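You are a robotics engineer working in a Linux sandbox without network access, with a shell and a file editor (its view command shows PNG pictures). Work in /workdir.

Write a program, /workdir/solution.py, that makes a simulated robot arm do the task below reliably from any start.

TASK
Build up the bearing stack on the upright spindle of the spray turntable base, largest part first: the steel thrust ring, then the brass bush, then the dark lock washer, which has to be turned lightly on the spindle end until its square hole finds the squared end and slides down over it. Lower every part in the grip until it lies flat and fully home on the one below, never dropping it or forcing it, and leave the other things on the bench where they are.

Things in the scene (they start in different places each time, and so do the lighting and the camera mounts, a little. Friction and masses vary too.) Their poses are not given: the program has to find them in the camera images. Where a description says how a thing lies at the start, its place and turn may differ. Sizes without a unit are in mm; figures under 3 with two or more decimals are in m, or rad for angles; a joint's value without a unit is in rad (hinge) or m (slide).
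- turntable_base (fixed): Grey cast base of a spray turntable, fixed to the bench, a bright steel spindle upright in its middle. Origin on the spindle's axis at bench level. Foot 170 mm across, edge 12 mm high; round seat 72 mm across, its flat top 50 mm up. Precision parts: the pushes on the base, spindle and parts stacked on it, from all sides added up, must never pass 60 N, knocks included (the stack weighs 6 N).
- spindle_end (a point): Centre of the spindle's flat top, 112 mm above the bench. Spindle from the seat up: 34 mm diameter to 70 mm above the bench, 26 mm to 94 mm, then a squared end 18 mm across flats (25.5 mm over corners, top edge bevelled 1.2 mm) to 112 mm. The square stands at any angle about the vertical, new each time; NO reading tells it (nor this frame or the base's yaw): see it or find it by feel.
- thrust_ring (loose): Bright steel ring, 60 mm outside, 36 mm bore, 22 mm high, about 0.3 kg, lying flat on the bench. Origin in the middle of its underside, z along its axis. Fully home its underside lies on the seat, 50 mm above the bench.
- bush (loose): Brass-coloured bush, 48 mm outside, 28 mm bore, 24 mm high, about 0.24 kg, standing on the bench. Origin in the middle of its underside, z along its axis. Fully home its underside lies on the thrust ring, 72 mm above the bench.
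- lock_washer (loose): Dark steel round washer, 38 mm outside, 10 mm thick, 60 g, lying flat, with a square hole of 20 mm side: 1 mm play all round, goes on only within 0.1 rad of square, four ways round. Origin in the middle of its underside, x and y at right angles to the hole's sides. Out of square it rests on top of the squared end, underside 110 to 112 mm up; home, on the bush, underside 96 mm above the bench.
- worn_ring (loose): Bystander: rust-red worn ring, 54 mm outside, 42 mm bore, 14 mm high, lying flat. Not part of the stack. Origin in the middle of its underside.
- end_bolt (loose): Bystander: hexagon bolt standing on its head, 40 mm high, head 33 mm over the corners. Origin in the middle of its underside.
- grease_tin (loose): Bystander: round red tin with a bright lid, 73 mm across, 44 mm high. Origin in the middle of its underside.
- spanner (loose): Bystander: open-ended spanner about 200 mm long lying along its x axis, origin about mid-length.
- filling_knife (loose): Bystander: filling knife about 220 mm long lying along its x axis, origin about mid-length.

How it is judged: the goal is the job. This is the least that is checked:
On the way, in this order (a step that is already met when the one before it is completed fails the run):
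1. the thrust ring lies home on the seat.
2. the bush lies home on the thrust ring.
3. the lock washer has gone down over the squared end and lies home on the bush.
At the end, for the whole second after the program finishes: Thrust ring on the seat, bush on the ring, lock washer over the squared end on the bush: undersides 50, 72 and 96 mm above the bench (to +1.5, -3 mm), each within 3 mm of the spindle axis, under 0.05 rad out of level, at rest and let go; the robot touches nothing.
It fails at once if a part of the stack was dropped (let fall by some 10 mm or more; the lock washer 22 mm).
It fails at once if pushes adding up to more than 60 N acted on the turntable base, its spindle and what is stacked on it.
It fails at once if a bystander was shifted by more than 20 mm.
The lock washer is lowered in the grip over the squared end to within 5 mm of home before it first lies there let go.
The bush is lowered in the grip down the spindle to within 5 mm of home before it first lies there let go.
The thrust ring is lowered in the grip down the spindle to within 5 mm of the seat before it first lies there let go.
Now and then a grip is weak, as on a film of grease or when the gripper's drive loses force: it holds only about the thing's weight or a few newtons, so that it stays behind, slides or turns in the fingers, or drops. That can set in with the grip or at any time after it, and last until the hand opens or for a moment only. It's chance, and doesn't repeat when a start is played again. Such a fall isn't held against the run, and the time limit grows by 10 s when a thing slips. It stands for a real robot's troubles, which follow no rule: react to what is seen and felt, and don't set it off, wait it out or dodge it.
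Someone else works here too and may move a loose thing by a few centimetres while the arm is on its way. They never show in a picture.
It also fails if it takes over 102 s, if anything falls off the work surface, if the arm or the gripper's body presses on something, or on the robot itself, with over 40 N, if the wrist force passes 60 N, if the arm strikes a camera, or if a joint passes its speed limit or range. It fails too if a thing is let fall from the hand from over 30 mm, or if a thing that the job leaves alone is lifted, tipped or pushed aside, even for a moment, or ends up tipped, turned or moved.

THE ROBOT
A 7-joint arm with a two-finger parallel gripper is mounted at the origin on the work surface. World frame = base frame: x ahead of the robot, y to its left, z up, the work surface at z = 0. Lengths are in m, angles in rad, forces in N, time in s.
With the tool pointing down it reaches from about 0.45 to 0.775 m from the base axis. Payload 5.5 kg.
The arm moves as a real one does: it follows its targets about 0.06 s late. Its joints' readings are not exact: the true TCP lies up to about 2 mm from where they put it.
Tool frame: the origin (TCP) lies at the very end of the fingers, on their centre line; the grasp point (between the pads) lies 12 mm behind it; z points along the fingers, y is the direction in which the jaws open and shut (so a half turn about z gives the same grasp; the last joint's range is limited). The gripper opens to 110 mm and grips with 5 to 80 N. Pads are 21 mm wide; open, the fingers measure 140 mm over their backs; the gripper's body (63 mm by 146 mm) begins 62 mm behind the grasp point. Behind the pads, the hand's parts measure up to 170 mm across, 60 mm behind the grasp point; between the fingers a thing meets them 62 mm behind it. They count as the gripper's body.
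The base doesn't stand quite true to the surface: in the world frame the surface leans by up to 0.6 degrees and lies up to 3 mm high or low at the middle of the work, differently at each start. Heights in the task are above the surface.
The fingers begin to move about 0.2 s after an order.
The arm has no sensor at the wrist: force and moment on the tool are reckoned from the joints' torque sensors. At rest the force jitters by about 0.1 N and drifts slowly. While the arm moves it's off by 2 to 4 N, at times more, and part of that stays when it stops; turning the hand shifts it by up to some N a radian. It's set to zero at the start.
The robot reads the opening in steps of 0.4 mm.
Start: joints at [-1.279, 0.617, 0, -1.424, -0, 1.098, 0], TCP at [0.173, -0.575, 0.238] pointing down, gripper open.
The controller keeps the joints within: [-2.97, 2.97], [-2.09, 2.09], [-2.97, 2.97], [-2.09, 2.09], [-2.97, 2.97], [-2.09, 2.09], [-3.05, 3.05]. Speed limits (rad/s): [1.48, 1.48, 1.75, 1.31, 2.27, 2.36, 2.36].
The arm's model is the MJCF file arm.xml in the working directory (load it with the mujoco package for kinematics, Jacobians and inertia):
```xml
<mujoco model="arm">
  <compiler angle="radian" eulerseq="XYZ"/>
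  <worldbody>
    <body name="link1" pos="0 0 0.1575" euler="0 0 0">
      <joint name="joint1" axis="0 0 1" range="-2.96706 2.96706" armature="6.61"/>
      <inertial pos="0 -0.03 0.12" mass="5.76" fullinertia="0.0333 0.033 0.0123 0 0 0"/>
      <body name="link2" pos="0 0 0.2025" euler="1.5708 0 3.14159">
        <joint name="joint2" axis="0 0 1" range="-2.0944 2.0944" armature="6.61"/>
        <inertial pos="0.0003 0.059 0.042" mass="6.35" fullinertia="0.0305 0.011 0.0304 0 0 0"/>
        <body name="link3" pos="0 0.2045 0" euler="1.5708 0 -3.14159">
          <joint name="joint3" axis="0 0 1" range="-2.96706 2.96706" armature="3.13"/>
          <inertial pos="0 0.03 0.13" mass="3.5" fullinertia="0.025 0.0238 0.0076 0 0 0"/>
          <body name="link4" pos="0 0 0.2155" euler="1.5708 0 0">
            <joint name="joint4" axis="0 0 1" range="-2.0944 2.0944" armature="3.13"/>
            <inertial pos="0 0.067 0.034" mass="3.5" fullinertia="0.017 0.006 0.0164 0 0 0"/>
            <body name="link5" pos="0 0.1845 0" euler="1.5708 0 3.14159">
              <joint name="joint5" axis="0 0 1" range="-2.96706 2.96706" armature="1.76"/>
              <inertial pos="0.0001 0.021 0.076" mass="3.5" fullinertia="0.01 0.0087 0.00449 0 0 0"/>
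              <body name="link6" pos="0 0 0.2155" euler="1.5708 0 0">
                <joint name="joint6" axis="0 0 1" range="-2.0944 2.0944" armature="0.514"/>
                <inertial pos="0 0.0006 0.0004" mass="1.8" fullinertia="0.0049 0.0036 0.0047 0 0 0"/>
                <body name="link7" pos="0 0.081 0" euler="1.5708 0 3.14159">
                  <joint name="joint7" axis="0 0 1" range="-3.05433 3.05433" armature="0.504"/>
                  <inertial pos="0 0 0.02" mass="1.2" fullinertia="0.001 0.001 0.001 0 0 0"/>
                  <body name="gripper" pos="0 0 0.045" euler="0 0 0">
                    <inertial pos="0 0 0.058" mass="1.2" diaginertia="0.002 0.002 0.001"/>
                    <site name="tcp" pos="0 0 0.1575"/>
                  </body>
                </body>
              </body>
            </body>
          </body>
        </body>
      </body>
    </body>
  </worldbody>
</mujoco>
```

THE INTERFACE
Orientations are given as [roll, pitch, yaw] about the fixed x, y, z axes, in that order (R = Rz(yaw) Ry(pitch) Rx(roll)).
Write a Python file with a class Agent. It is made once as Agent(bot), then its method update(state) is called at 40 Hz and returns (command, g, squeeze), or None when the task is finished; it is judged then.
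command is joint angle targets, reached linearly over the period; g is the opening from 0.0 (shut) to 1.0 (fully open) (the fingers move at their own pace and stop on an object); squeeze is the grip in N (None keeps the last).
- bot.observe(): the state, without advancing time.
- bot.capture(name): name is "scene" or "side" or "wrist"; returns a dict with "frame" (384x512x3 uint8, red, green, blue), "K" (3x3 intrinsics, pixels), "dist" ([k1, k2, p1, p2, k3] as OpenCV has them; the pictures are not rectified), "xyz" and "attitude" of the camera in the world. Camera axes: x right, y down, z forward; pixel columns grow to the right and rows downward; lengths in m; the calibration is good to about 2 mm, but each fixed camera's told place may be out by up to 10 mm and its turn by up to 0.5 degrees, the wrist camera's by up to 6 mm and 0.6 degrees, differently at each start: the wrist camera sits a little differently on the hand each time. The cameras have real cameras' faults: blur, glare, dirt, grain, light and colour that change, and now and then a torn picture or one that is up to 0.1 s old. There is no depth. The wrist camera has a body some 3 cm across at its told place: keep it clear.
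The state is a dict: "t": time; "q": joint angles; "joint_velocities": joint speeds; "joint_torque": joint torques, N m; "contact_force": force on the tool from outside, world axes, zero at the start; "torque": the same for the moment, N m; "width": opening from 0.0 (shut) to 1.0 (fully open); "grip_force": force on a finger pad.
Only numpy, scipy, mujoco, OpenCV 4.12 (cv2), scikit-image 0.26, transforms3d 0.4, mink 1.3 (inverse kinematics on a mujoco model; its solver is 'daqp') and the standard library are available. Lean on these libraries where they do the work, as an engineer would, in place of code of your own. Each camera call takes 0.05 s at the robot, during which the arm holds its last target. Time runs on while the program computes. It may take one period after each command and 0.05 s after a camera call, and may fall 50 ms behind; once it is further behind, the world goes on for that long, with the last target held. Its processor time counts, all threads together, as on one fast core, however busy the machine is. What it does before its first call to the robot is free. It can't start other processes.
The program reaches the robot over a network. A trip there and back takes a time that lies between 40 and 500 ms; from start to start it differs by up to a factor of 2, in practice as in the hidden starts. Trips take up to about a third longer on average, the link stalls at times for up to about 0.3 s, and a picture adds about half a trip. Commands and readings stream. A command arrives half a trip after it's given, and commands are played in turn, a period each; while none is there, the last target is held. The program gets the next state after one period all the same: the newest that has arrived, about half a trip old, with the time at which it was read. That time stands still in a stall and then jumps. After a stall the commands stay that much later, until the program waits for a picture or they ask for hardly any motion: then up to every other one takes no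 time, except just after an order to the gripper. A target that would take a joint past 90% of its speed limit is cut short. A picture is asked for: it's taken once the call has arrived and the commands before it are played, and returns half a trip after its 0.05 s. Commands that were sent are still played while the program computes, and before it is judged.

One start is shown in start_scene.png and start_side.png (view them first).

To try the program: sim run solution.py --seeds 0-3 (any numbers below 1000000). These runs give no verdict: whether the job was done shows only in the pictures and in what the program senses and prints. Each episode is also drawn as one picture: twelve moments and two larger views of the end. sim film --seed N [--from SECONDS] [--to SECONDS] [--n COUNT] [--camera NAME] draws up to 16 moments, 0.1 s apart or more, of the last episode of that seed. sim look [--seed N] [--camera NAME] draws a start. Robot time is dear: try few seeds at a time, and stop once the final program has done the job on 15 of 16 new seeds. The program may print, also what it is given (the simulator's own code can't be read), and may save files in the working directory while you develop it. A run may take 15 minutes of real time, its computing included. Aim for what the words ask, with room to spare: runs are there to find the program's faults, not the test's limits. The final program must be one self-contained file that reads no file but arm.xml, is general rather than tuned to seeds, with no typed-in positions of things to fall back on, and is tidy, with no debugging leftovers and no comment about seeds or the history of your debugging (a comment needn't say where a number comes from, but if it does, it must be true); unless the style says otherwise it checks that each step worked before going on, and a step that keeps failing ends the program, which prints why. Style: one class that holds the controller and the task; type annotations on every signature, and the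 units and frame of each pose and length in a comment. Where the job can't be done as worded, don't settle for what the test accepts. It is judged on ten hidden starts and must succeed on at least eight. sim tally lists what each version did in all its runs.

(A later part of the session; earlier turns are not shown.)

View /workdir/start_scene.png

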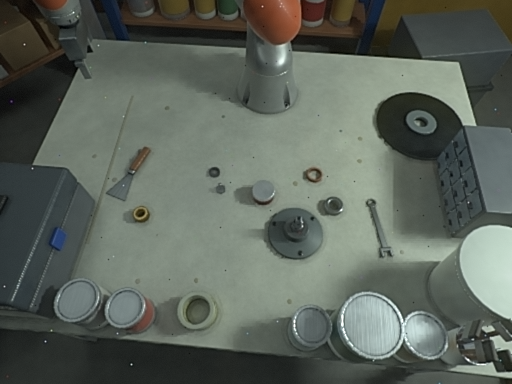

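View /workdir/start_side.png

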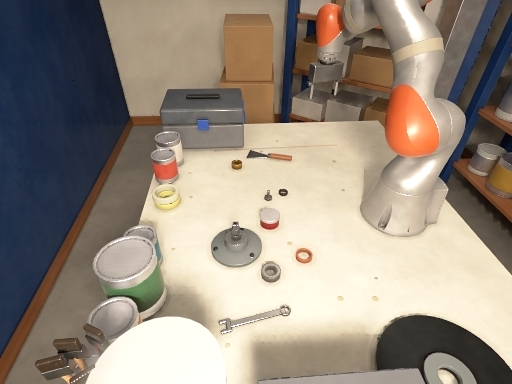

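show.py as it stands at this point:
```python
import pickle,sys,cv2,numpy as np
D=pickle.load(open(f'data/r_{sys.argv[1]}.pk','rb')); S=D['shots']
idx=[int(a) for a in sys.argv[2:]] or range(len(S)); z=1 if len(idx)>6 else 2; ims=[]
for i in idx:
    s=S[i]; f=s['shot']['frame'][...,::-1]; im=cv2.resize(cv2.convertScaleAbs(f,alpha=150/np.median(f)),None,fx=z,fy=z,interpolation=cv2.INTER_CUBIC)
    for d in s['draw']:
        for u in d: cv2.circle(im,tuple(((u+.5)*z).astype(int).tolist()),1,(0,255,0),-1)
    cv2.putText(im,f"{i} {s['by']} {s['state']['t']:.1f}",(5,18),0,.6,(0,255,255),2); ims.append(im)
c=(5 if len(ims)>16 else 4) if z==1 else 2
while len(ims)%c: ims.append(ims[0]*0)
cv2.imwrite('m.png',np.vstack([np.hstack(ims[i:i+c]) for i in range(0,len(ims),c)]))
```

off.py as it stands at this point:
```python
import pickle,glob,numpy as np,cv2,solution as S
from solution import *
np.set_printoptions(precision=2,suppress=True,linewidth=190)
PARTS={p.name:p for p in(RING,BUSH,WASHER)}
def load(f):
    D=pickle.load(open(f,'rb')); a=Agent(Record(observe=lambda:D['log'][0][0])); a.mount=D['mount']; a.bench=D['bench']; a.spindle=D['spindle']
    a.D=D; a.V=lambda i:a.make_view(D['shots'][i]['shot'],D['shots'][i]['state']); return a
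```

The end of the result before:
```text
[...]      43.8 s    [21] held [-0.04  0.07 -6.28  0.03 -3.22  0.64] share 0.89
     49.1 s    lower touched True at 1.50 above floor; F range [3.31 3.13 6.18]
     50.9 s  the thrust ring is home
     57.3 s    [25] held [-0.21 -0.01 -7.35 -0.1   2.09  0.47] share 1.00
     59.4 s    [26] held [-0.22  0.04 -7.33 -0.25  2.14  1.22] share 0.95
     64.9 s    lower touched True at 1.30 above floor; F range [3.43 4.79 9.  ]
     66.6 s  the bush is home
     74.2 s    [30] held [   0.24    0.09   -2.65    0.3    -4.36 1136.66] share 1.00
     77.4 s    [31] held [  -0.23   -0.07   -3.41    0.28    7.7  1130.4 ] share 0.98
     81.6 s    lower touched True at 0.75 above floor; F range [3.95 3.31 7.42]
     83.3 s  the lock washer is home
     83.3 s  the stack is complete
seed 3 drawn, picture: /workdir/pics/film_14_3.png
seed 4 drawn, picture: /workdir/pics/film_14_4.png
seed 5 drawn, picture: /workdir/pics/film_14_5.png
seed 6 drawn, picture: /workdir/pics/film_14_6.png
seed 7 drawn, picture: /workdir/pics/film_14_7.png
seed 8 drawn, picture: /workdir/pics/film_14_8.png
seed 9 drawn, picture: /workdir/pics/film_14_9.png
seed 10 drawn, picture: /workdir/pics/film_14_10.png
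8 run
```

```bash
cd /workdir; python show.py 5342 0 1 2 7 8 9 10 11 12 13 14 15; cp m.png m0.png; python show.py 6043 0 1 2 $(seq 7 19); python - <<'E'
from off import *
for k,t0,t1 in((6020,50,52.2),(6339,47.2,49.4),(5327,31.2,33.4),(6043,19.5,22)):
  a=load(f'data/r_{k}.pk'); print(k)
  for st,q,o in a.D['log'][::3]:
    if t0<st['t']<t1: a.state=st; print(round(st['t'],2),round(a.measured_height()*1e3,1),st['contact_force'],round(st['width']*110,1),round(st['grip_force'],1),o)
E
```

View /workdir/m0.png

View /workdir/m.png

```text
6020
50.08 43.5 [-0.22 -1.13  1.18] 50.2 0.0 0.05
50.17 36.2 [ 0.06 -1.44 -3.97] 50.2 0.0 0.05
50.23 32.1 [-0.17 -1.01  1.69] 50.2 0.0 0.05
50.31 25.0 [-0.05  0.17  1.33] 50.2 0.0 0.05
50.39 18.3 [-0.36 -1.11 -0.06] 50.2 0.0 0.05
50.46 15.0 [ 0.79 -0.06  0.06] 50.2 0.0 0.05
50.52 13.8 [-0.6   0.45  0.63] 50.2 0.0 0.05
50.6 13.1 [-0.4   0.15  1.64] 50.2 0.0 0.05
50.67 11.3 [-1.11  0.5   0.77] 50.2 0.0 0.05
50.76 8.8 [-1.87 -0.57  0.17] 50.2 0.0 0.05
50.83 7.2 [-1.13  0.15 -0.19] 50.2 0.0 0.05
50.91 6.1 [-1.27  0.66  1.07] 50.2 0.0 0.05
50.98 5.3 [-1.13  0.35  1.  ] 50.2 0.0 0.05
51.05 4.4 [-1.13  0.53  1.35] 50.2 0.0 0.05
51.12 3.5 [0.07 0.23 1.04] 50.2 0.0 0.05
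51.21 3.0 [-0.36  0.11  1.34] 50.2 0.0 0.0
51.28 3.0 [-0.37  0.06  1.75] 50.2 0.0 0.0
51.35 3.0 [-0.4  -0.18  1.58] 50.2 0.0 0.0
51.42 3.0 [-0.43 -0.09  1.63] 50.2 0.0 0.0
51.51 3.0 [-0.37 -0.09  1.53] 50.2 0.0 0.0
51.58 3.0 [-0.36 -0.06  1.57] 47.2 0.0 0.0
51.66 3.0 [-0.3  -0.04  1.59] 37.0 16.0 0.0
51.73 3.0 [-0.31 -0.03  1.62] 37.0 16.0 0.0
51.78 3.0 [-0.34 -0.    1.6 ] 37.0 16.0 0.0
51.88 3.0 [-0.31 -0.08  1.65] 37.4 3.4 0.0
51.96 3.0 [-0.25 -0.19  0.89] 37.4 3.3 0.0
52.02 4.4 [-0.63 -0.88 -0.3 ] 37.4 3.3 0.0
52.08 8.4 [ 0.22 -1.44 -1.08] 37.0 3.2 0.0
52.14 15.0 [-0.49 -1.   -2.23] 13.2 0.0 0.0
6339
47.38 35.5 [ 1.08  1.56 -0.32] 50.2 0.0 0.05
47.46 31.6 [0.47 1.23 0.94] 50.2 0.0 0.05
47.51 26.7 [0.73 2.64 0.13] 50.2 0.0 0.05
47.6 18.9 [ 0.64  2.44 -1.04] 50.2 0.0 0.05
47.67 15.0 [ 0.48  0.63 -0.65] 50.2 0.0 0.05
47.76 13.7 [0.54 0.88 0.77] 50.2 0.0 0.05
47.83 12.8 [1.03 1.2  1.2 ] 50.2 0.0 0.05
47.91 10.8 [0.82 1.6  0.75] 50.2 0.0 0.05
47.98 8.5 [0.37 2.65 1.48] 50.2 0.0 0.05
48.05 7.0 [0.59 1.29 0.25] 50.2 0.0 0.05
48.12 6.1 [0.39 2.18 0.55] 50.2 0.0 0.05
48.2 5.2 [0.44 1.78 0.27] 50.2 0.0 0.05
48.27 4.3 [ 0.39  1.53 -0.48] 50.2 0.0 0.05
48.35 3.4 [ 0.23  1.63 -0.53] 50.2 0.0 0.05
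48.43 2.9 [-0.14  1.8  -0.58] 50.2 0.0 0.0
48.51 3.0 [-0.08  1.87 -0.43] 50.2 0.0 0.0
48.57 3.0 [-0.07  1.91 -0.65] 50.2 0.0 0.0
48.65 3.0 [-0.03  1.74 -0.62] 50.2 0.0 0.0
48.73 3.0 [-0.02  1.75 -0.58] 43.0 0.0 0.0
48.8 3.0 [-0.03  1.75 -0.63] 37.0 16.0 0.0
48.88 3.0 [-0.09  1.77 -0.61] 37.0 16.0 0.0
48.95 3.0 [-0.06  1.72 -0.65] 37.4 9.2 0.0
49.03 3.0 [-0.03  1.76 -0.57] 37.4 5.1 0.0
49.11 3.5 [-0.27  1.28 -3.47] 37.4 5.0 0.0
49.17 7.0 [ 0.2   1.93 -3.08] 37.4 5.0 0.0
49.26 16.1 [-0.04  1.47  0.15] 10.9 0.0 0.0
49.33 26.9 [ 0.92  2.3  -0.62] 2.3 0.0 0.0
5327
31.23 41.6 [-3.55  2.7  -1.16] 60.0 0.0 0.06
31.31 34.6 [-3.58  2.58 -2.28] 60.0 0.0 0.06
31.38 30.1 [-4.51  0.88 -2.18] 60.0 0.0 0.06
31.46 27.8 [-5.23  1.4   0.4 ] 60.0 0.0 0.06
31.53 27.1 [-5.36  1.43  1.  ] 60.0 0.0 0.06
31.6 25.5 [-4.2   0.93  0.36] 60.0 0.0 0.06
31.68 23.0 [-3.98  1.48 -1.03] 60.0 0.0 0.06
31.76 20.8 [-4.08  1.2  -1.41] 60.0 0.0 0.06
31.82 18.8 [-4.13  0.56 -1.52] 60.0 0.0 0.06
31.91 16.3 [-2.94  1.2  -1.88] 60.0 0.0 0.06
31.98 14.0 [-2.54  1.39 -2.91] 60.0 0.0 0.06
32.05 12.0 [-1.78  1.38 -2.88] 60.0 0.0 0.06
32.13 10.3 [-1.27  1.15 -3.  ] 60.0 0.0 0.06
32.21 9.4 [-2.31  1.78 -2.89] 60.0 0.0 0.06
32.29 8.4 [-1.96  1.88 -3.13] 60.0 0.0 0.06
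32.34 7.8 [-2.45  1.72 -3.05] 60.0 0.0 0.06
32.43 7.0 [-2.35  1.64 -2.62] 60.0 0.0 0.0
32.48 7.0 [-2.34  1.67 -2.31] 60.0 0.0 0.0
32.58 7.0 [-2.37  1.68 -2.27] 60.0 0.0 0.0
32.66 7.0 [-2.41  1.6  -2.28] 60.0 0.0 0.0
32.74 7.0 [-2.47  1.63 -2.14] 57.0 0.0 0.0
32.82 7.0 [-2.5   1.59 -2.13] 46.8 16.0 0.0
32.88 7.0 [-2.48  1.53 -2.15] 46.8 16.0 0.0
32.96 7.0 [-2.42  1.54 -2.25] 46.8 15.7 0.0
33.03 7.0 [-2.45  1.54 -2.1 ] 46.4 16.0 0.0
33.1 7.0 [-2.23  1.69 -3.99] 46.4 16.0 0.0
33.18 9.1 [-1.98  0.44 -6.37] 46.4 16.0 0.0
33.26 15.2 [-3.07  0.28 -7.09] 46.4 16.0 0.0
33.32 22.2 [-2.94  1.83 -4.72] 46.0 16.0 0.0
33.38 31.1 [-3.22  1.19 -2.79] 14.7 0.0 0.06
6043
19.52 50.7 [ 1.3  -1.85 -2.78] 72.1 0.0 0.072
19.9 50.0 [ 0.95 -2.05 -0.13] 72.1 0.0 0.072
19.95 50.0 [ 0.99 -2.05 -0.05] 72.1 0.0 0.072
20.04 49.7 [ 0.9  -2.16  1.22] 72.1 0.0 0.072
20.12 46.8 [ 2.   -0.6   1.43] 72.1 0.0 0.072
20.2 40.0 [ 2.1  -1.86  1.96] 72.1 0.0 0.072
20.25 36.1 [ 0.99 -1.5   2.18] 72.1 0.0 0.072
20.32 30.5 [ 0.01 -0.14 -0.77] 72.1 0.0 0.072
20.42 26.2 [ 0.42 -0.06 -0.67] 72.1 0.0 0.072
20.5 25.3 [ 1.63 -0.29  1.66] 72.1 0.0 0.072
20.57 24.0 [ 0.74 -0.13  2.24] 72.1 0.0 0.072
20.64 21.8 [-0.42 -1.01  0.87] 72.1 0.0 0.072
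20.72 19.5 [-0.09 -0.77  0.84] 72.1 0.0 0.072
20.79 17.3 [ 0.41 -1.35 -0.41] 72.1 0.0 0.072
20.86 15.3 [ 1.26 -1.34 -0.13] 72.1 0.0 0.072
20.94 12.8 [ 1.07 -1.84 -0.33] 72.1 0.0 0.072
21.02 10.7 [ 1.44 -1.45 -0.22] 72.1 0.0 0.072
21.08 9.6 [ 0.65 -1.76  0.09] 72.1 0.0 0.072
21.18 8.5 [ 1.18 -1.42  0.55] 72.1 0.0 0.072
21.24 7.7 [ 1.   -2.18  0.59] 72.1 0.0 0.072
21.32 6.8 [ 1.26 -1.71 -0.28] 72.1 0.0 0.072
21.36 6.3 [ 1.13 -1.35 -0.71] 72.1 0.0 0.072
21.47 6.0 [ 1.18 -1.46 -0.73] 72.1 0.0 0.0
21.54 6.0 [ 1.24 -1.27 -0.71] 72.1 0.0 0.0
21.62 6.0 [ 1.19 -1.38 -0.51] 72.1 0.0 0.0
21.7 6.0 [ 1.17 -1.37 -0.58] 72.1 0.0 0.0
21.74 6.0 [ 1.22 -1.39 -0.63] 72.1 0.0 0.0
21.85 6.0 [ 1.2  -1.41 -0.6 ] 63.0 0.0 0.0
21.92 6.0 [ 1.26 -1.4  -0.56] 52.8 16.0 0.0
```

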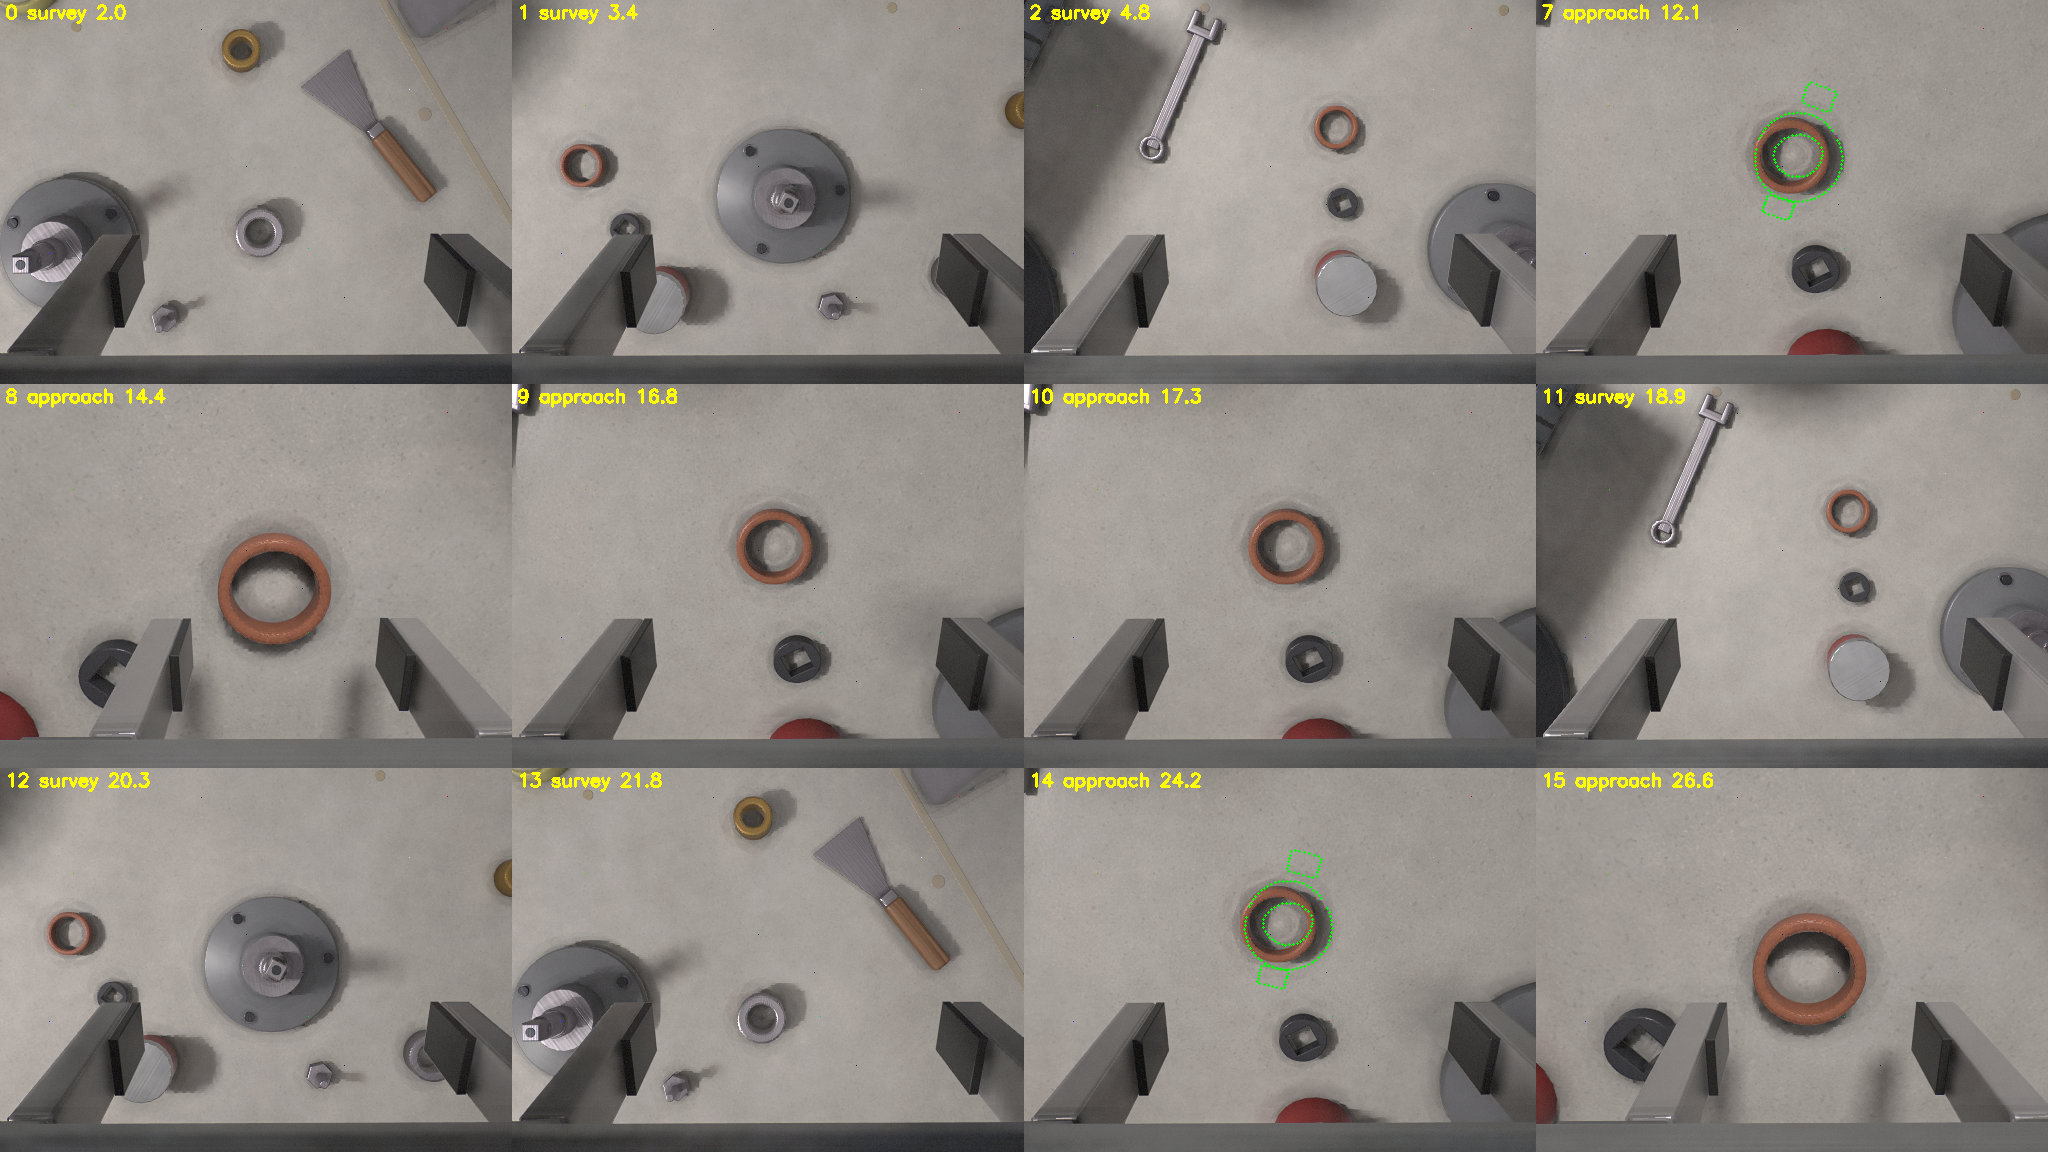

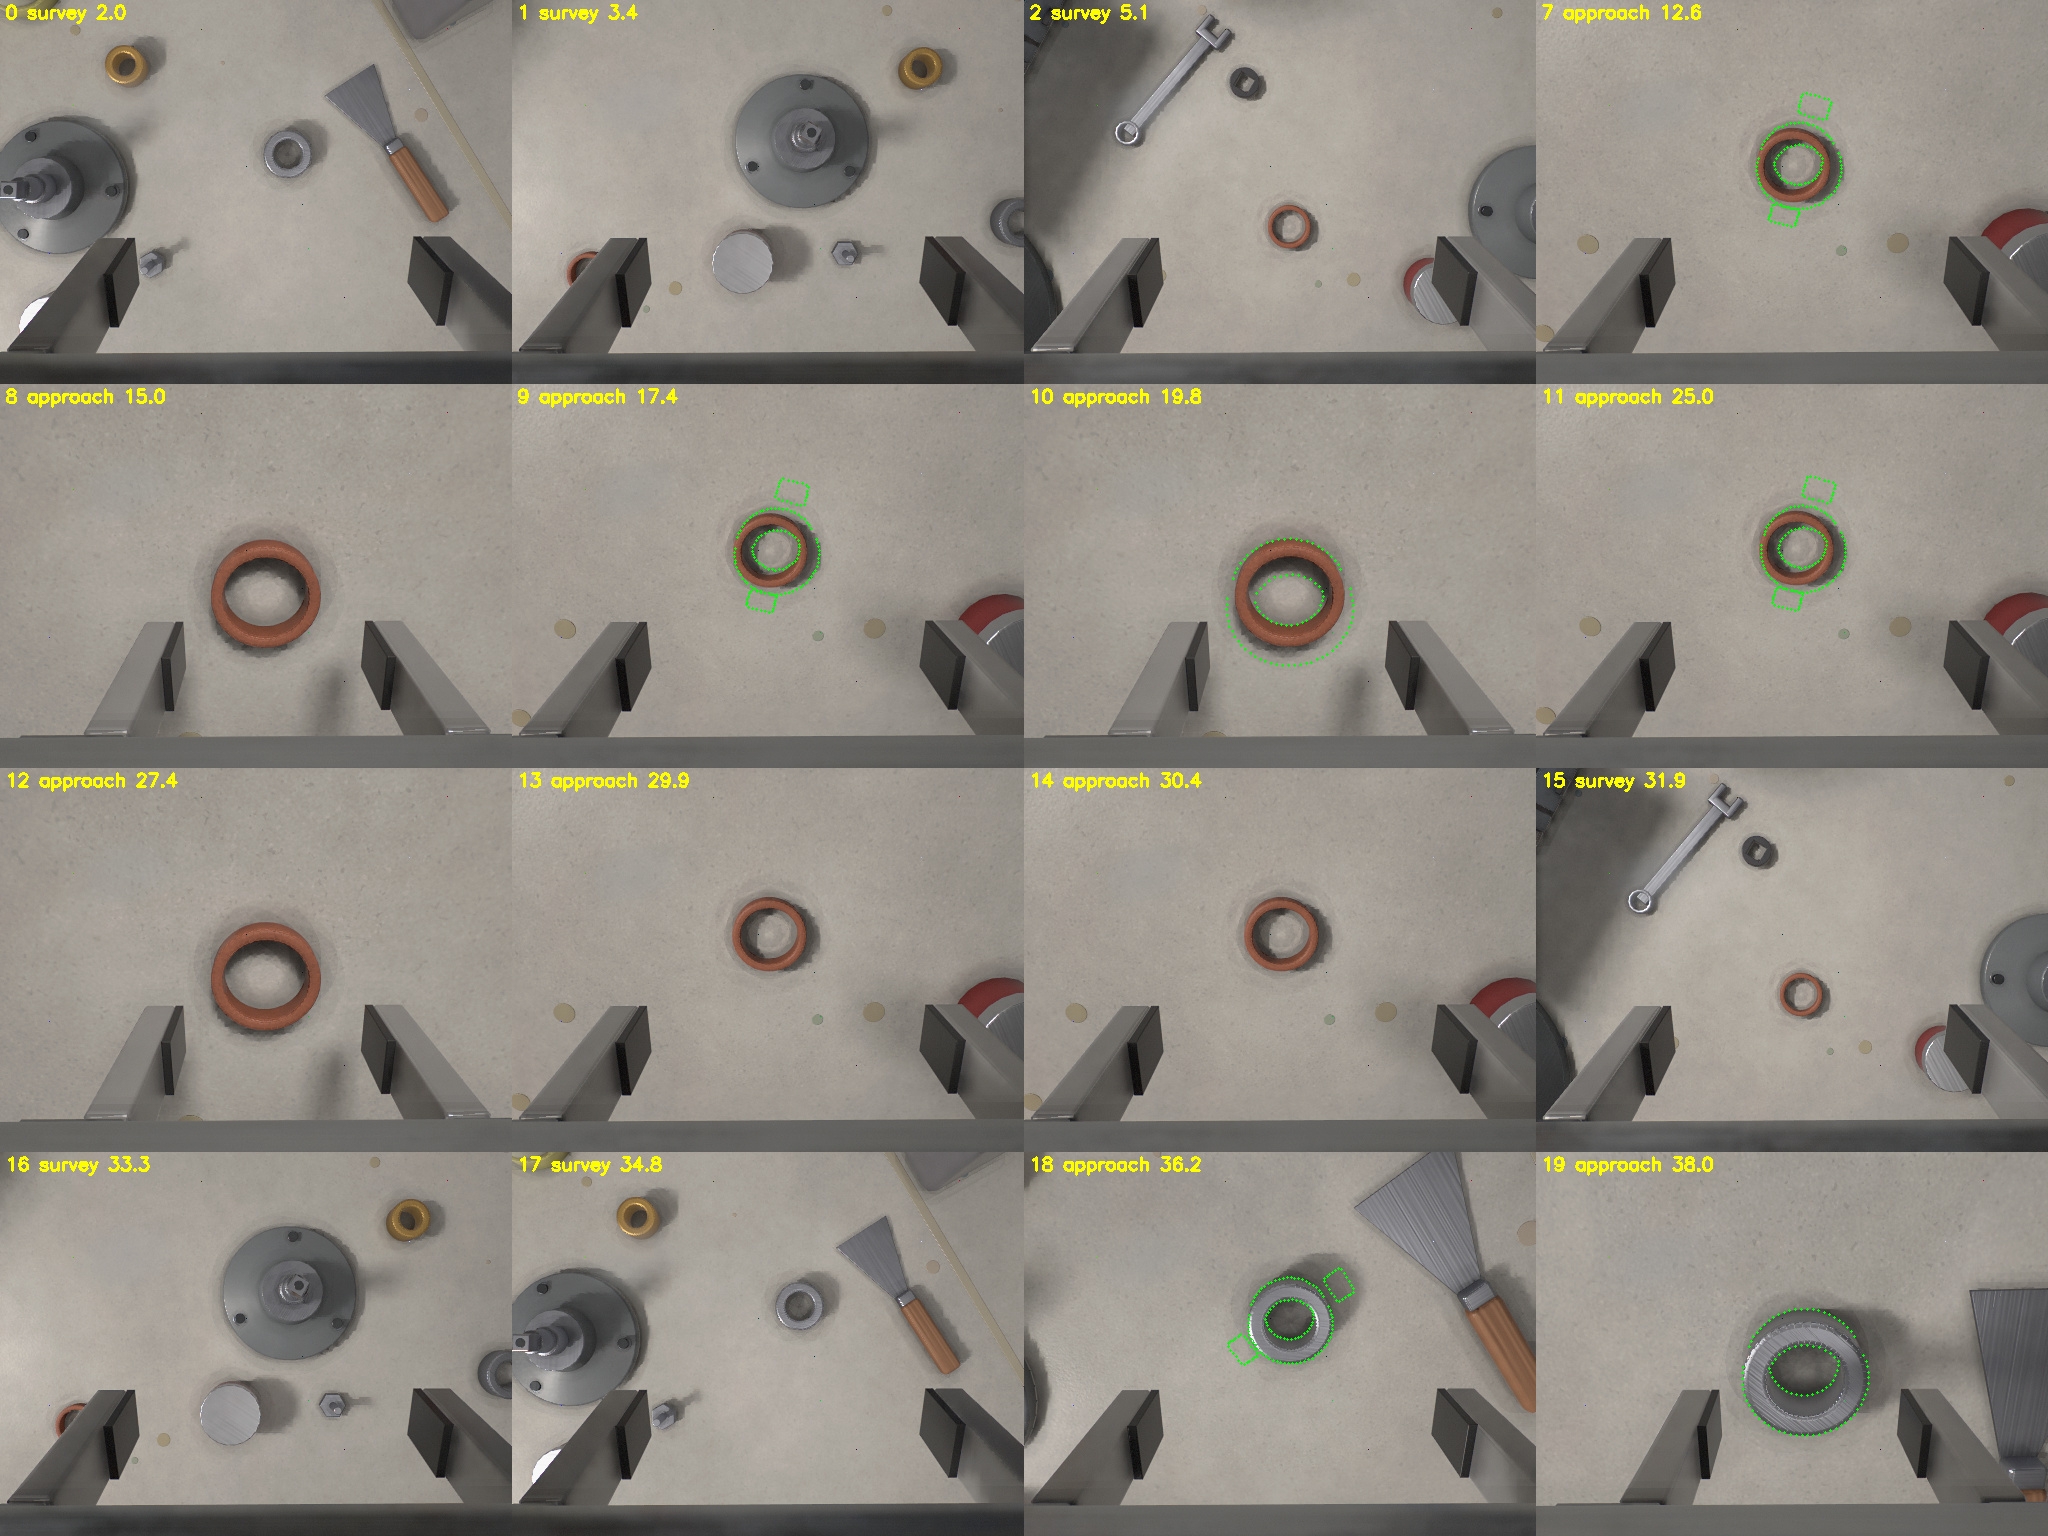

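```bash
cd /workdir; cat > idstat.py <<'E'
from off import *
import sys
rows={p:[] for p in PARTS}
for f in sorted(glob.glob('data/r_*')):
  a=load(f)
  for p in PARTS.values():
    C=[]
    for i in range(3):
      v=a.V(i); fr=a.bench_in_camera(v); sh=partial(a.part_shape,p,hole=not p.square)
      for c in a.circles(v,fr,p.radius,p.height/2):
        if not .365<np.hypot(*c)<.815 or np.linalg.norm(c-a.spindle)<.085: continue
        pose,sc=a.search(v,sh,fr,np.r_[c,0,0,0,0],a.grid((.008,.008,0),.001))
        inner=p.bore*(1.3 if p.square else 1)+.002
        face=np.vstack([a.circle(r,p.height,24)[:,:3] for r in np.linspace(inner,p.radius-.002,3)])
        px=a.project(v,fr@a.transform(pose),face)[None].astype('f4'); r,g,b=np.log((cv2.remap(v.image,px,None,1)[0]+4)/(v.tint+4)).T
        px=a.project(v,fr@a.transform(pose),a.circle(p.radius+.008,p.height/2,32)[:,:3])[None].astype('f4'); o=np.log((cv2.remap(v.image,px,None,1)[0]+4)/(v.tint+4))[:,1]
        P=np.percentile
        C.append((sc,pose[:2],np.array([P(r-g,50),P(r-g,80),P(g-b,20),P(g-b,50),P(g-b,80),P(g,20),P(g,80),P(o,60)]),v.image[tuple(np.clip(px[0].mean(0)[::-1].astype(int),0,[383,511]))],cv2.getRectSubPix(v.image,(56,56),tuple(px[0].mean(0).tolist()))/v.tint.mean()*150))
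    C.sort(key=lambda c:-c[0]); K=[]
    for c in C:
      if all(np.linalg.norm(c[1]-k[1])>.02 for k in K): K.append(c)
    row=[]
    for c in K[:3]:
      if c[0]>.3: print(f[7:11],p.name[:6],f'{c[0]:.2f}',c[2])
    rows[p.name].append(np.hstack([c[4] for c in (K+K+K)[:3]]+[np.zeros((56,10,3))]))
cv2.imwrite('m.png',cv2.resize(np.hstack([np.vstack(r) for r in rows.values()])[...,::-1].clip(0,255).astype('u1'),None,fx=1.7,fy=1.7))
E
python idstat.py
```

View /workdir/m.png

```text
5293 thrust 0.59 [-0.02 -0.01 -0.03 -0.02 -0.02 -0.4  -0.27  0.06]
5293 thrust 0.59 [ 0.17  0.36 -0.01  0.05  0.15 -0.58 -0.39  0.03]
5293 thrust 0.40 [ 0.1   0.17 -0.    0.12  0.29 -0.42 -0.2  -0.02]
5293 bush 0.66 [ 0.17  0.17  0.27  0.29  0.33 -0.33 -0.13 -0.14]
5293 bush 0.55 [ 0.09  0.34 -0.    0.02  0.13 -0.6  -0.31 -0.06]
5293 bush 0.51 [-0.01 -0.01 -0.04 -0.03 -0.02 -0.46  0.15  0.01]
5293 lock w 0.79 [-0.02 -0.02 -0.04 -0.04 -0.03 -0.52 -0.29  0.04]
5293 lock w 0.78 [-0.03 -0.02 -0.07 -0.06 -0.06 -0.93 -0.91 -0.1 ]
5293 lock w 0.68 [ 0.17  0.18  0.02  0.28  0.32 -0.57 -0.22 -0.23]
5327 thrust 0.59 [ 0.22  0.34  0.    0.05  0.1  -0.62 -0.39  0.04]
5327 thrust 0.58 [-0.03 -0.03 -0.06 -0.06 -0.05 -0.26 -0.15  0.03]
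5327 thrust 0.46 [ 0.05  0.14 -0.02  0.07  0.27 -0.43 -0.19  0.06]
5327 bush 0.68 [ 0.14  0.16  0.23  0.27  0.31 -0.32 -0.21  0.04]
5327 bush 0.54 [ 0.08  0.32  0.    0.02  0.09 -0.64 -0.31 -0.05]
5327 bush 0.52 [-0.04 -0.04 -0.06 -0.05 -0.04 -0.29  0.25  0.05]
5327 lock w 0.81 [-0.04 -0.04 -0.06 -0.04 -0.03 -0.4  -0.1   0.28]
5327 lock w 0.77 [-0.03 -0.02 -0.09 -0.08 -0.07 -0.8  -0.76 -0.08]
5327 lock w 0.66 [ 0.15  0.16  0.01  0.27  0.31 -0.52 -0.23 -0.02]
5342 thrust 0.72 [ 0.23  0.32  0.01  0.07  0.11 -0.94 -0.45  0.08]
5342 thrust 0.66 [ 0.02  0.02 -0.07 -0.07 -0.06 -0.26 -0.08 -0.  ]
5342 thrust 0.44 [ 0.09  0.19 -0.    0.14  0.42 -0.49 -0.17 -0.01]
5342 bush 0.69 [ 0.19  0.19  0.4   0.42  0.44 -0.46 -0.33 -0.05]
5342 bush 0.62 [ 0.21  0.32  0.    0.06  0.09 -0.96 -0.2  -0.09]
5342 bush 0.58 [ 0.01  0.02 -0.07 -0.06 -0.02 -0.73 -0.09 -0.14]
5342 lock w 0.79 [ 0.01  0.02 -0.03 -0.02 -0.01 -0.82 -0.52 -0.09]
5342 lock w 0.72 [-0.02 -0.02 -0.07 -0.07 -0.06 -0.77 -0.74  0.07]
5342 lock w 0.64 [ 0.18  0.19  0.04  0.35  0.43 -0.79 -0.36 -0.13]
5678 thrust 0.62 [-0.04 -0.03 -0.03 -0.02 -0.01 -0.5  -0.36 -0.15]
5678 thrust 0.60 [ 0.09  0.33  0.01  0.08  0.14 -0.8  -0.43  0.05]
5678 thrust 0.43 [ 0.14  0.23  0.03  0.14  0.43 -0.47 -0.1   0.09]
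5678 bush 0.68 [ 0.23  0.24  0.39  0.42  0.45 -0.38 -0.21  0.06]
5678 bush 0.57 [ 0.13  0.33 -0.    0.02  0.14 -0.82 -0.36 -0.23]
5678 bush 0.52 [-0.    0.02 -0.02 -0.02 -0.01 -0.62 -0.19 -0.11]
5678 lock w 0.76 [ 0.11  0.13 -0.06 -0.04 -0.03 -0.93 -0.85  0.  ]
5678 lock w 0.72 [ 0.02  0.07 -0.03 -0.01  0.01 -0.75 -0.51 -0.2 ]
5678 lock w 0.70 [ 0.22  0.24  0.15  0.38  0.45 -0.74 -0.25  0.02]
5702 thrust 0.64 [ 0.02  0.03 -0.05 -0.04 -0.03 -0.31 -0.15  0.03]
5702 thrust 0.57 [ 0.3   0.42  0.01  0.11  0.18 -0.62 -0.39  0.  ]
5702 thrust 0.48 [ 0.07  0.16  0.02  0.12  0.39 -0.6  -0.22  0.02]
5702 bush 0.72 [ 0.17  0.19  0.38  0.42  0.45 -0.57 -0.38  0.  ]
5702 bush 0.54 [ 0.18  0.42  0.    0.06  0.19 -0.64 -0.44 -0.25]
5702 bush 0.53 [ 0.02  0.03 -0.05 -0.04 -0.01 -0.51 -0.16 -0.02]
5702 lock w 0.78 [-0.01  0.01 -0.07 -0.05 -0.02 -1.1  -0.99 -0.16]
5702 lock w 0.71 [ 0.01  0.03 -0.05 -0.02  0.   -0.71 -0.43 -0.18]
5702 lock w 0.71 [ 0.17  0.19  0.14  0.41  0.46 -0.85 -0.49 -0.04]
6020 thrust 0.68 [ 0.14  0.31  0.04  0.1   0.17 -3.51 -0.37  0.06]
6020 thrust 0.62 [-0.01 -0.   -0.01 -0.    0.01 -0.22 -0.06  0.15]
6020 thrust 0.44 [ 0.07  0.16  0.01  0.11  0.38 -0.41 -0.16  0.02]
6020 bush 0.70 [ 0.16  0.17  0.36  0.39  0.41 -0.29 -0.16 -0.01]
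6020 bush 0.58 [-0.    0.09  0.01  0.03  0.04 -3.51  0.1   0.19]
6020 bush 0.56 [ 0.2   0.35  0.04  0.15  0.23 -0.55 -0.16  0.01]
6020 lock w 0.83 [-0.02 -0.01 -0.02  0.02  0.03 -0.35  0.06  0.42]
6020 lock w 0.78 [-0.02 -0.01 -0.06 -0.05 -0.05 -0.91 -0.86 -0.01]
6020 lock w 0.67 [ 0.16  0.17  0.07  0.36  0.4  -0.68 -0.12 -0.06]
6043 thrust 0.65 [ 0.14  0.4   0.01  0.04  0.17 -0.66 -0.45  0.08]
6043 thrust 0.64 [-0.03 -0.02 -0.08 -0.07 -0.05 -3.74 -0.53 -0.21]
6043 thrust 0.50 [ 0.07  0.2  -0.    0.08  0.45 -0.5  -0.3  -0.11]
6043 bush 0.72 [ 0.2   0.2   0.42  0.45  0.47 -0.52 -0.34 -0.14]
6043 bush 0.60 [ 0.15  0.39  0.01  0.04  0.16 -0.68 -0.37 -0.06]
6043 bush 0.53 [-0.02 -0.01 -0.08 -0.08 -0.02 -0.59 -0.15 -0.08]
6043 lock w 0.79 [-0.01 -0.   -0.03 -0.02 -0.01 -0.78 -0.51 -0.14]
6043 lock w 0.70 [-0.01 -0.01 -0.07 -0.06 -0.05 -0.75 -0.69  0.09]
6043 lock w 0.69 [ 0.17  0.19  0.07  0.34  0.44 -0.76 -0.23 -0.05]
6211 thrust 0.67 [ 0.02  0.03 -0.09 -0.08 -0.07 -0.42 -0.26 -0.02]
6211 thrust 0.66 [ 0.07  0.37  0.    0.04  0.19 -0.54 -0.27  0.23]
6211 thrust 0.51 [ 0.12  0.18 -0.    0.22  0.46 -0.56 -0.29 -0.09]
6211 bush 0.75 [ 0.18  0.19  0.42  0.45  0.47 -0.36 -0.23 -0.01]
6211 bush 0.64 [ 0.18  0.39  0.01  0.07  0.2  -0.55 -0.28  0.11]
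6211 bush 0.53 [ 0.01  0.02 -0.08 -0.07 -0.02 -0.61 -0.31 -0.05]
6211 lock w 0.75 [-0.02 -0.01 -0.07 -0.05 -0.04 -3.15 -0.75 -0.21]
6211 lock w 0.68 [ 0.02  0.04 -0.    0.01  0.01 -0.64  0.09 -0.11]
6211 lock w 0.68 [ 0.17  0.18  0.11  0.43  0.46 -0.9  -0.29 -0.06]
6269 thrust 0.65 [-0.01 -0.   -0.06 -0.05 -0.05 -0.47 -0.32  0.04]
6269 thrust 0.65 [ 0.06  0.27  0.02  0.04  0.13 -0.66 -0.37  0.15]
6269 thrust 0.48 [ 0.06  0.17  0.01  0.12  0.49 -0.47 -0.21 -0.  ]
6269 bush 0.72 [ 0.17  0.17  0.46  0.48  0.5  -0.4  -0.23 -0.03]
6269 bush 0.60 [ 0.15  0.32  0.01  0.08  0.16 -0.68 -0.13  0.08]
6269 bush 0.56 [-0.    0.02 -0.06 -0.05 -0.04 -0.59 -0.09 -0.  ]
6269 lock w 0.81 [-0.05 -0.04 -0.07 -0.06 -0.05 -1.01 -0.96 -0.1 ]
6269 lock w 0.75 [ 0.02  0.03 -0.06 -0.03 -0.01 -0.72 -0.46 -0.13]
6269 lock w 0.66 [ 0.16  0.17  0.08  0.45  0.5  -0.75 -0.26 -0.08]
6339 thrust 0.70 [-0.02 -0.01 -0.08 -0.08 -0.07 -0.22  0.06  0.04]
6339 thrust 0.59 [ 0.22  0.34  0.    0.06  0.12 -0.6  -0.35  0.07]
6339 thrust 0.46 [ 0.08  0.18  0.01  0.13  0.39 -0.47 -0.09  0.13]
6339 bush 0.72 [ 0.18  0.19  0.38  0.4   0.42 -0.38 -0.27  0.1 ]
6339 bush 0.59 [-0.01 -0.01 -0.08 -0.07 -0.03 -0.57  0.03  0.02]
6339 bush 0.55 [ 0.1   0.31 -0.    0.02  0.1  -0.62 -0.2  -0.01]
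6339 lock w 0.80 [-0.02 -0.01 -0.09 -0.08 -0.08 -0.99 -0.97 -0.07]
6339 lock w 0.80 [-0.01 -0.01 -0.07 -0.03 -0.01 -0.8  -0.39 -0.02]
6339 lock w 0.70 [ 0.18  0.19  0.07  0.38  0.42 -0.64 -0.29  0.06]
```

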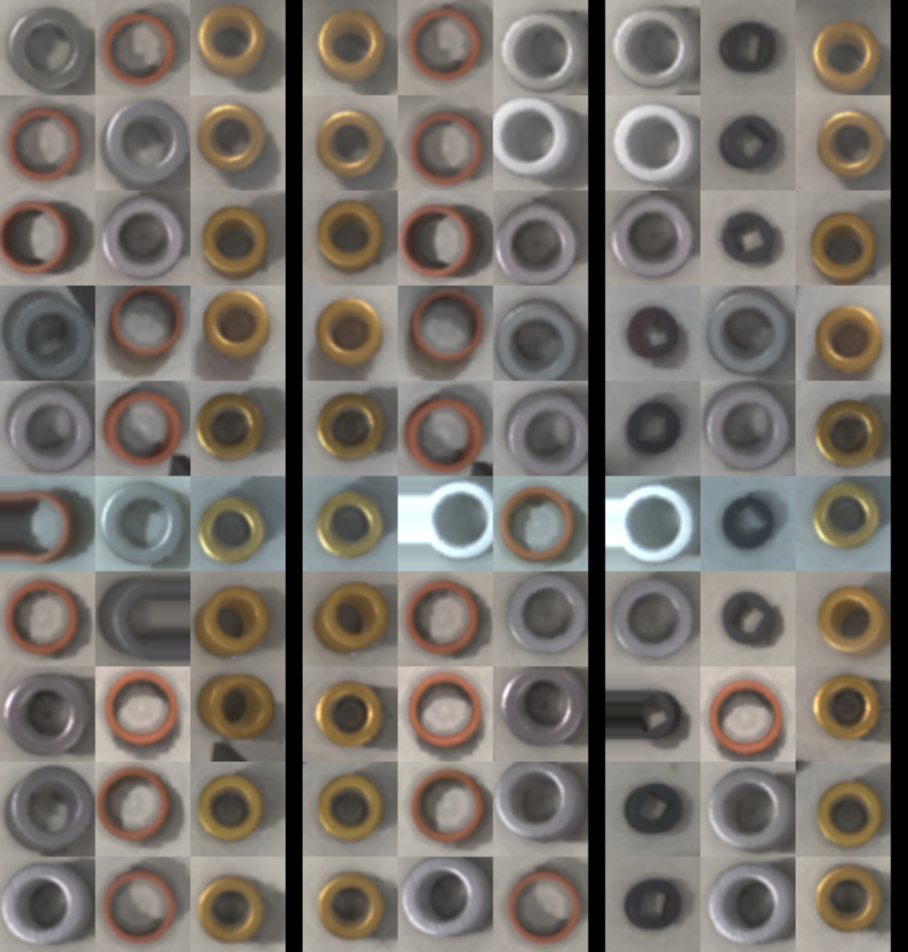

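```bash
cd /workdir; cat > clut.py <<'E'
from off import *
ims=[]
for f in sorted(glob.glob('data/r_*')):
  a=load(f)
  for i,s in enumerate(a.D['shots']):
    if 'yaw' not in s or (f[7:11] in('5342',) and i>7) or (f[7:11]=='6043' and i<18): continue
    v=a.V(i); p=PARTS[s['call'][1]]; pl=s['call'][-1]; fr=a.bench_in_camera(v); c=a.project(v,fr,pl[None])[0]
    e=np.sqrt(np.linalg.norm(v.edges,axis=2)); 
    I=v.image; n=8*(cv2.blur(I,(25,25))+12); S2=cv2.GaussianBlur(I,(0,0),2.0)
    e2=np.sqrt((((cv2.Sobel(S2,-1,1,0)/n)**2+(cv2.Sobel(S2,-1,0,1)/n)**2)).mean(2))
    cr=lambda x:cv2.getRectSubPix(x.astype('f4'),(190,190),tuple(c.tolist()))
    ims.append(np.hstack([cr(I/v.tint.mean()*150)[...,::-1],np.dstack([cr(np.clip((e-.03)/.05,0,1)*255)]*3),np.dstack([cr(np.clip((e-1.3*e2-.005)/.015,0,1)*255)]*3)]))
ims=ims[:27]
cv2.imwrite('m.png',np.vstack([np.hstack(ims[i:i+3]) for i in range(0,27,3)]).clip(0,255).astype('u1'))
E
python clut.py
```

View /workdir/m.png

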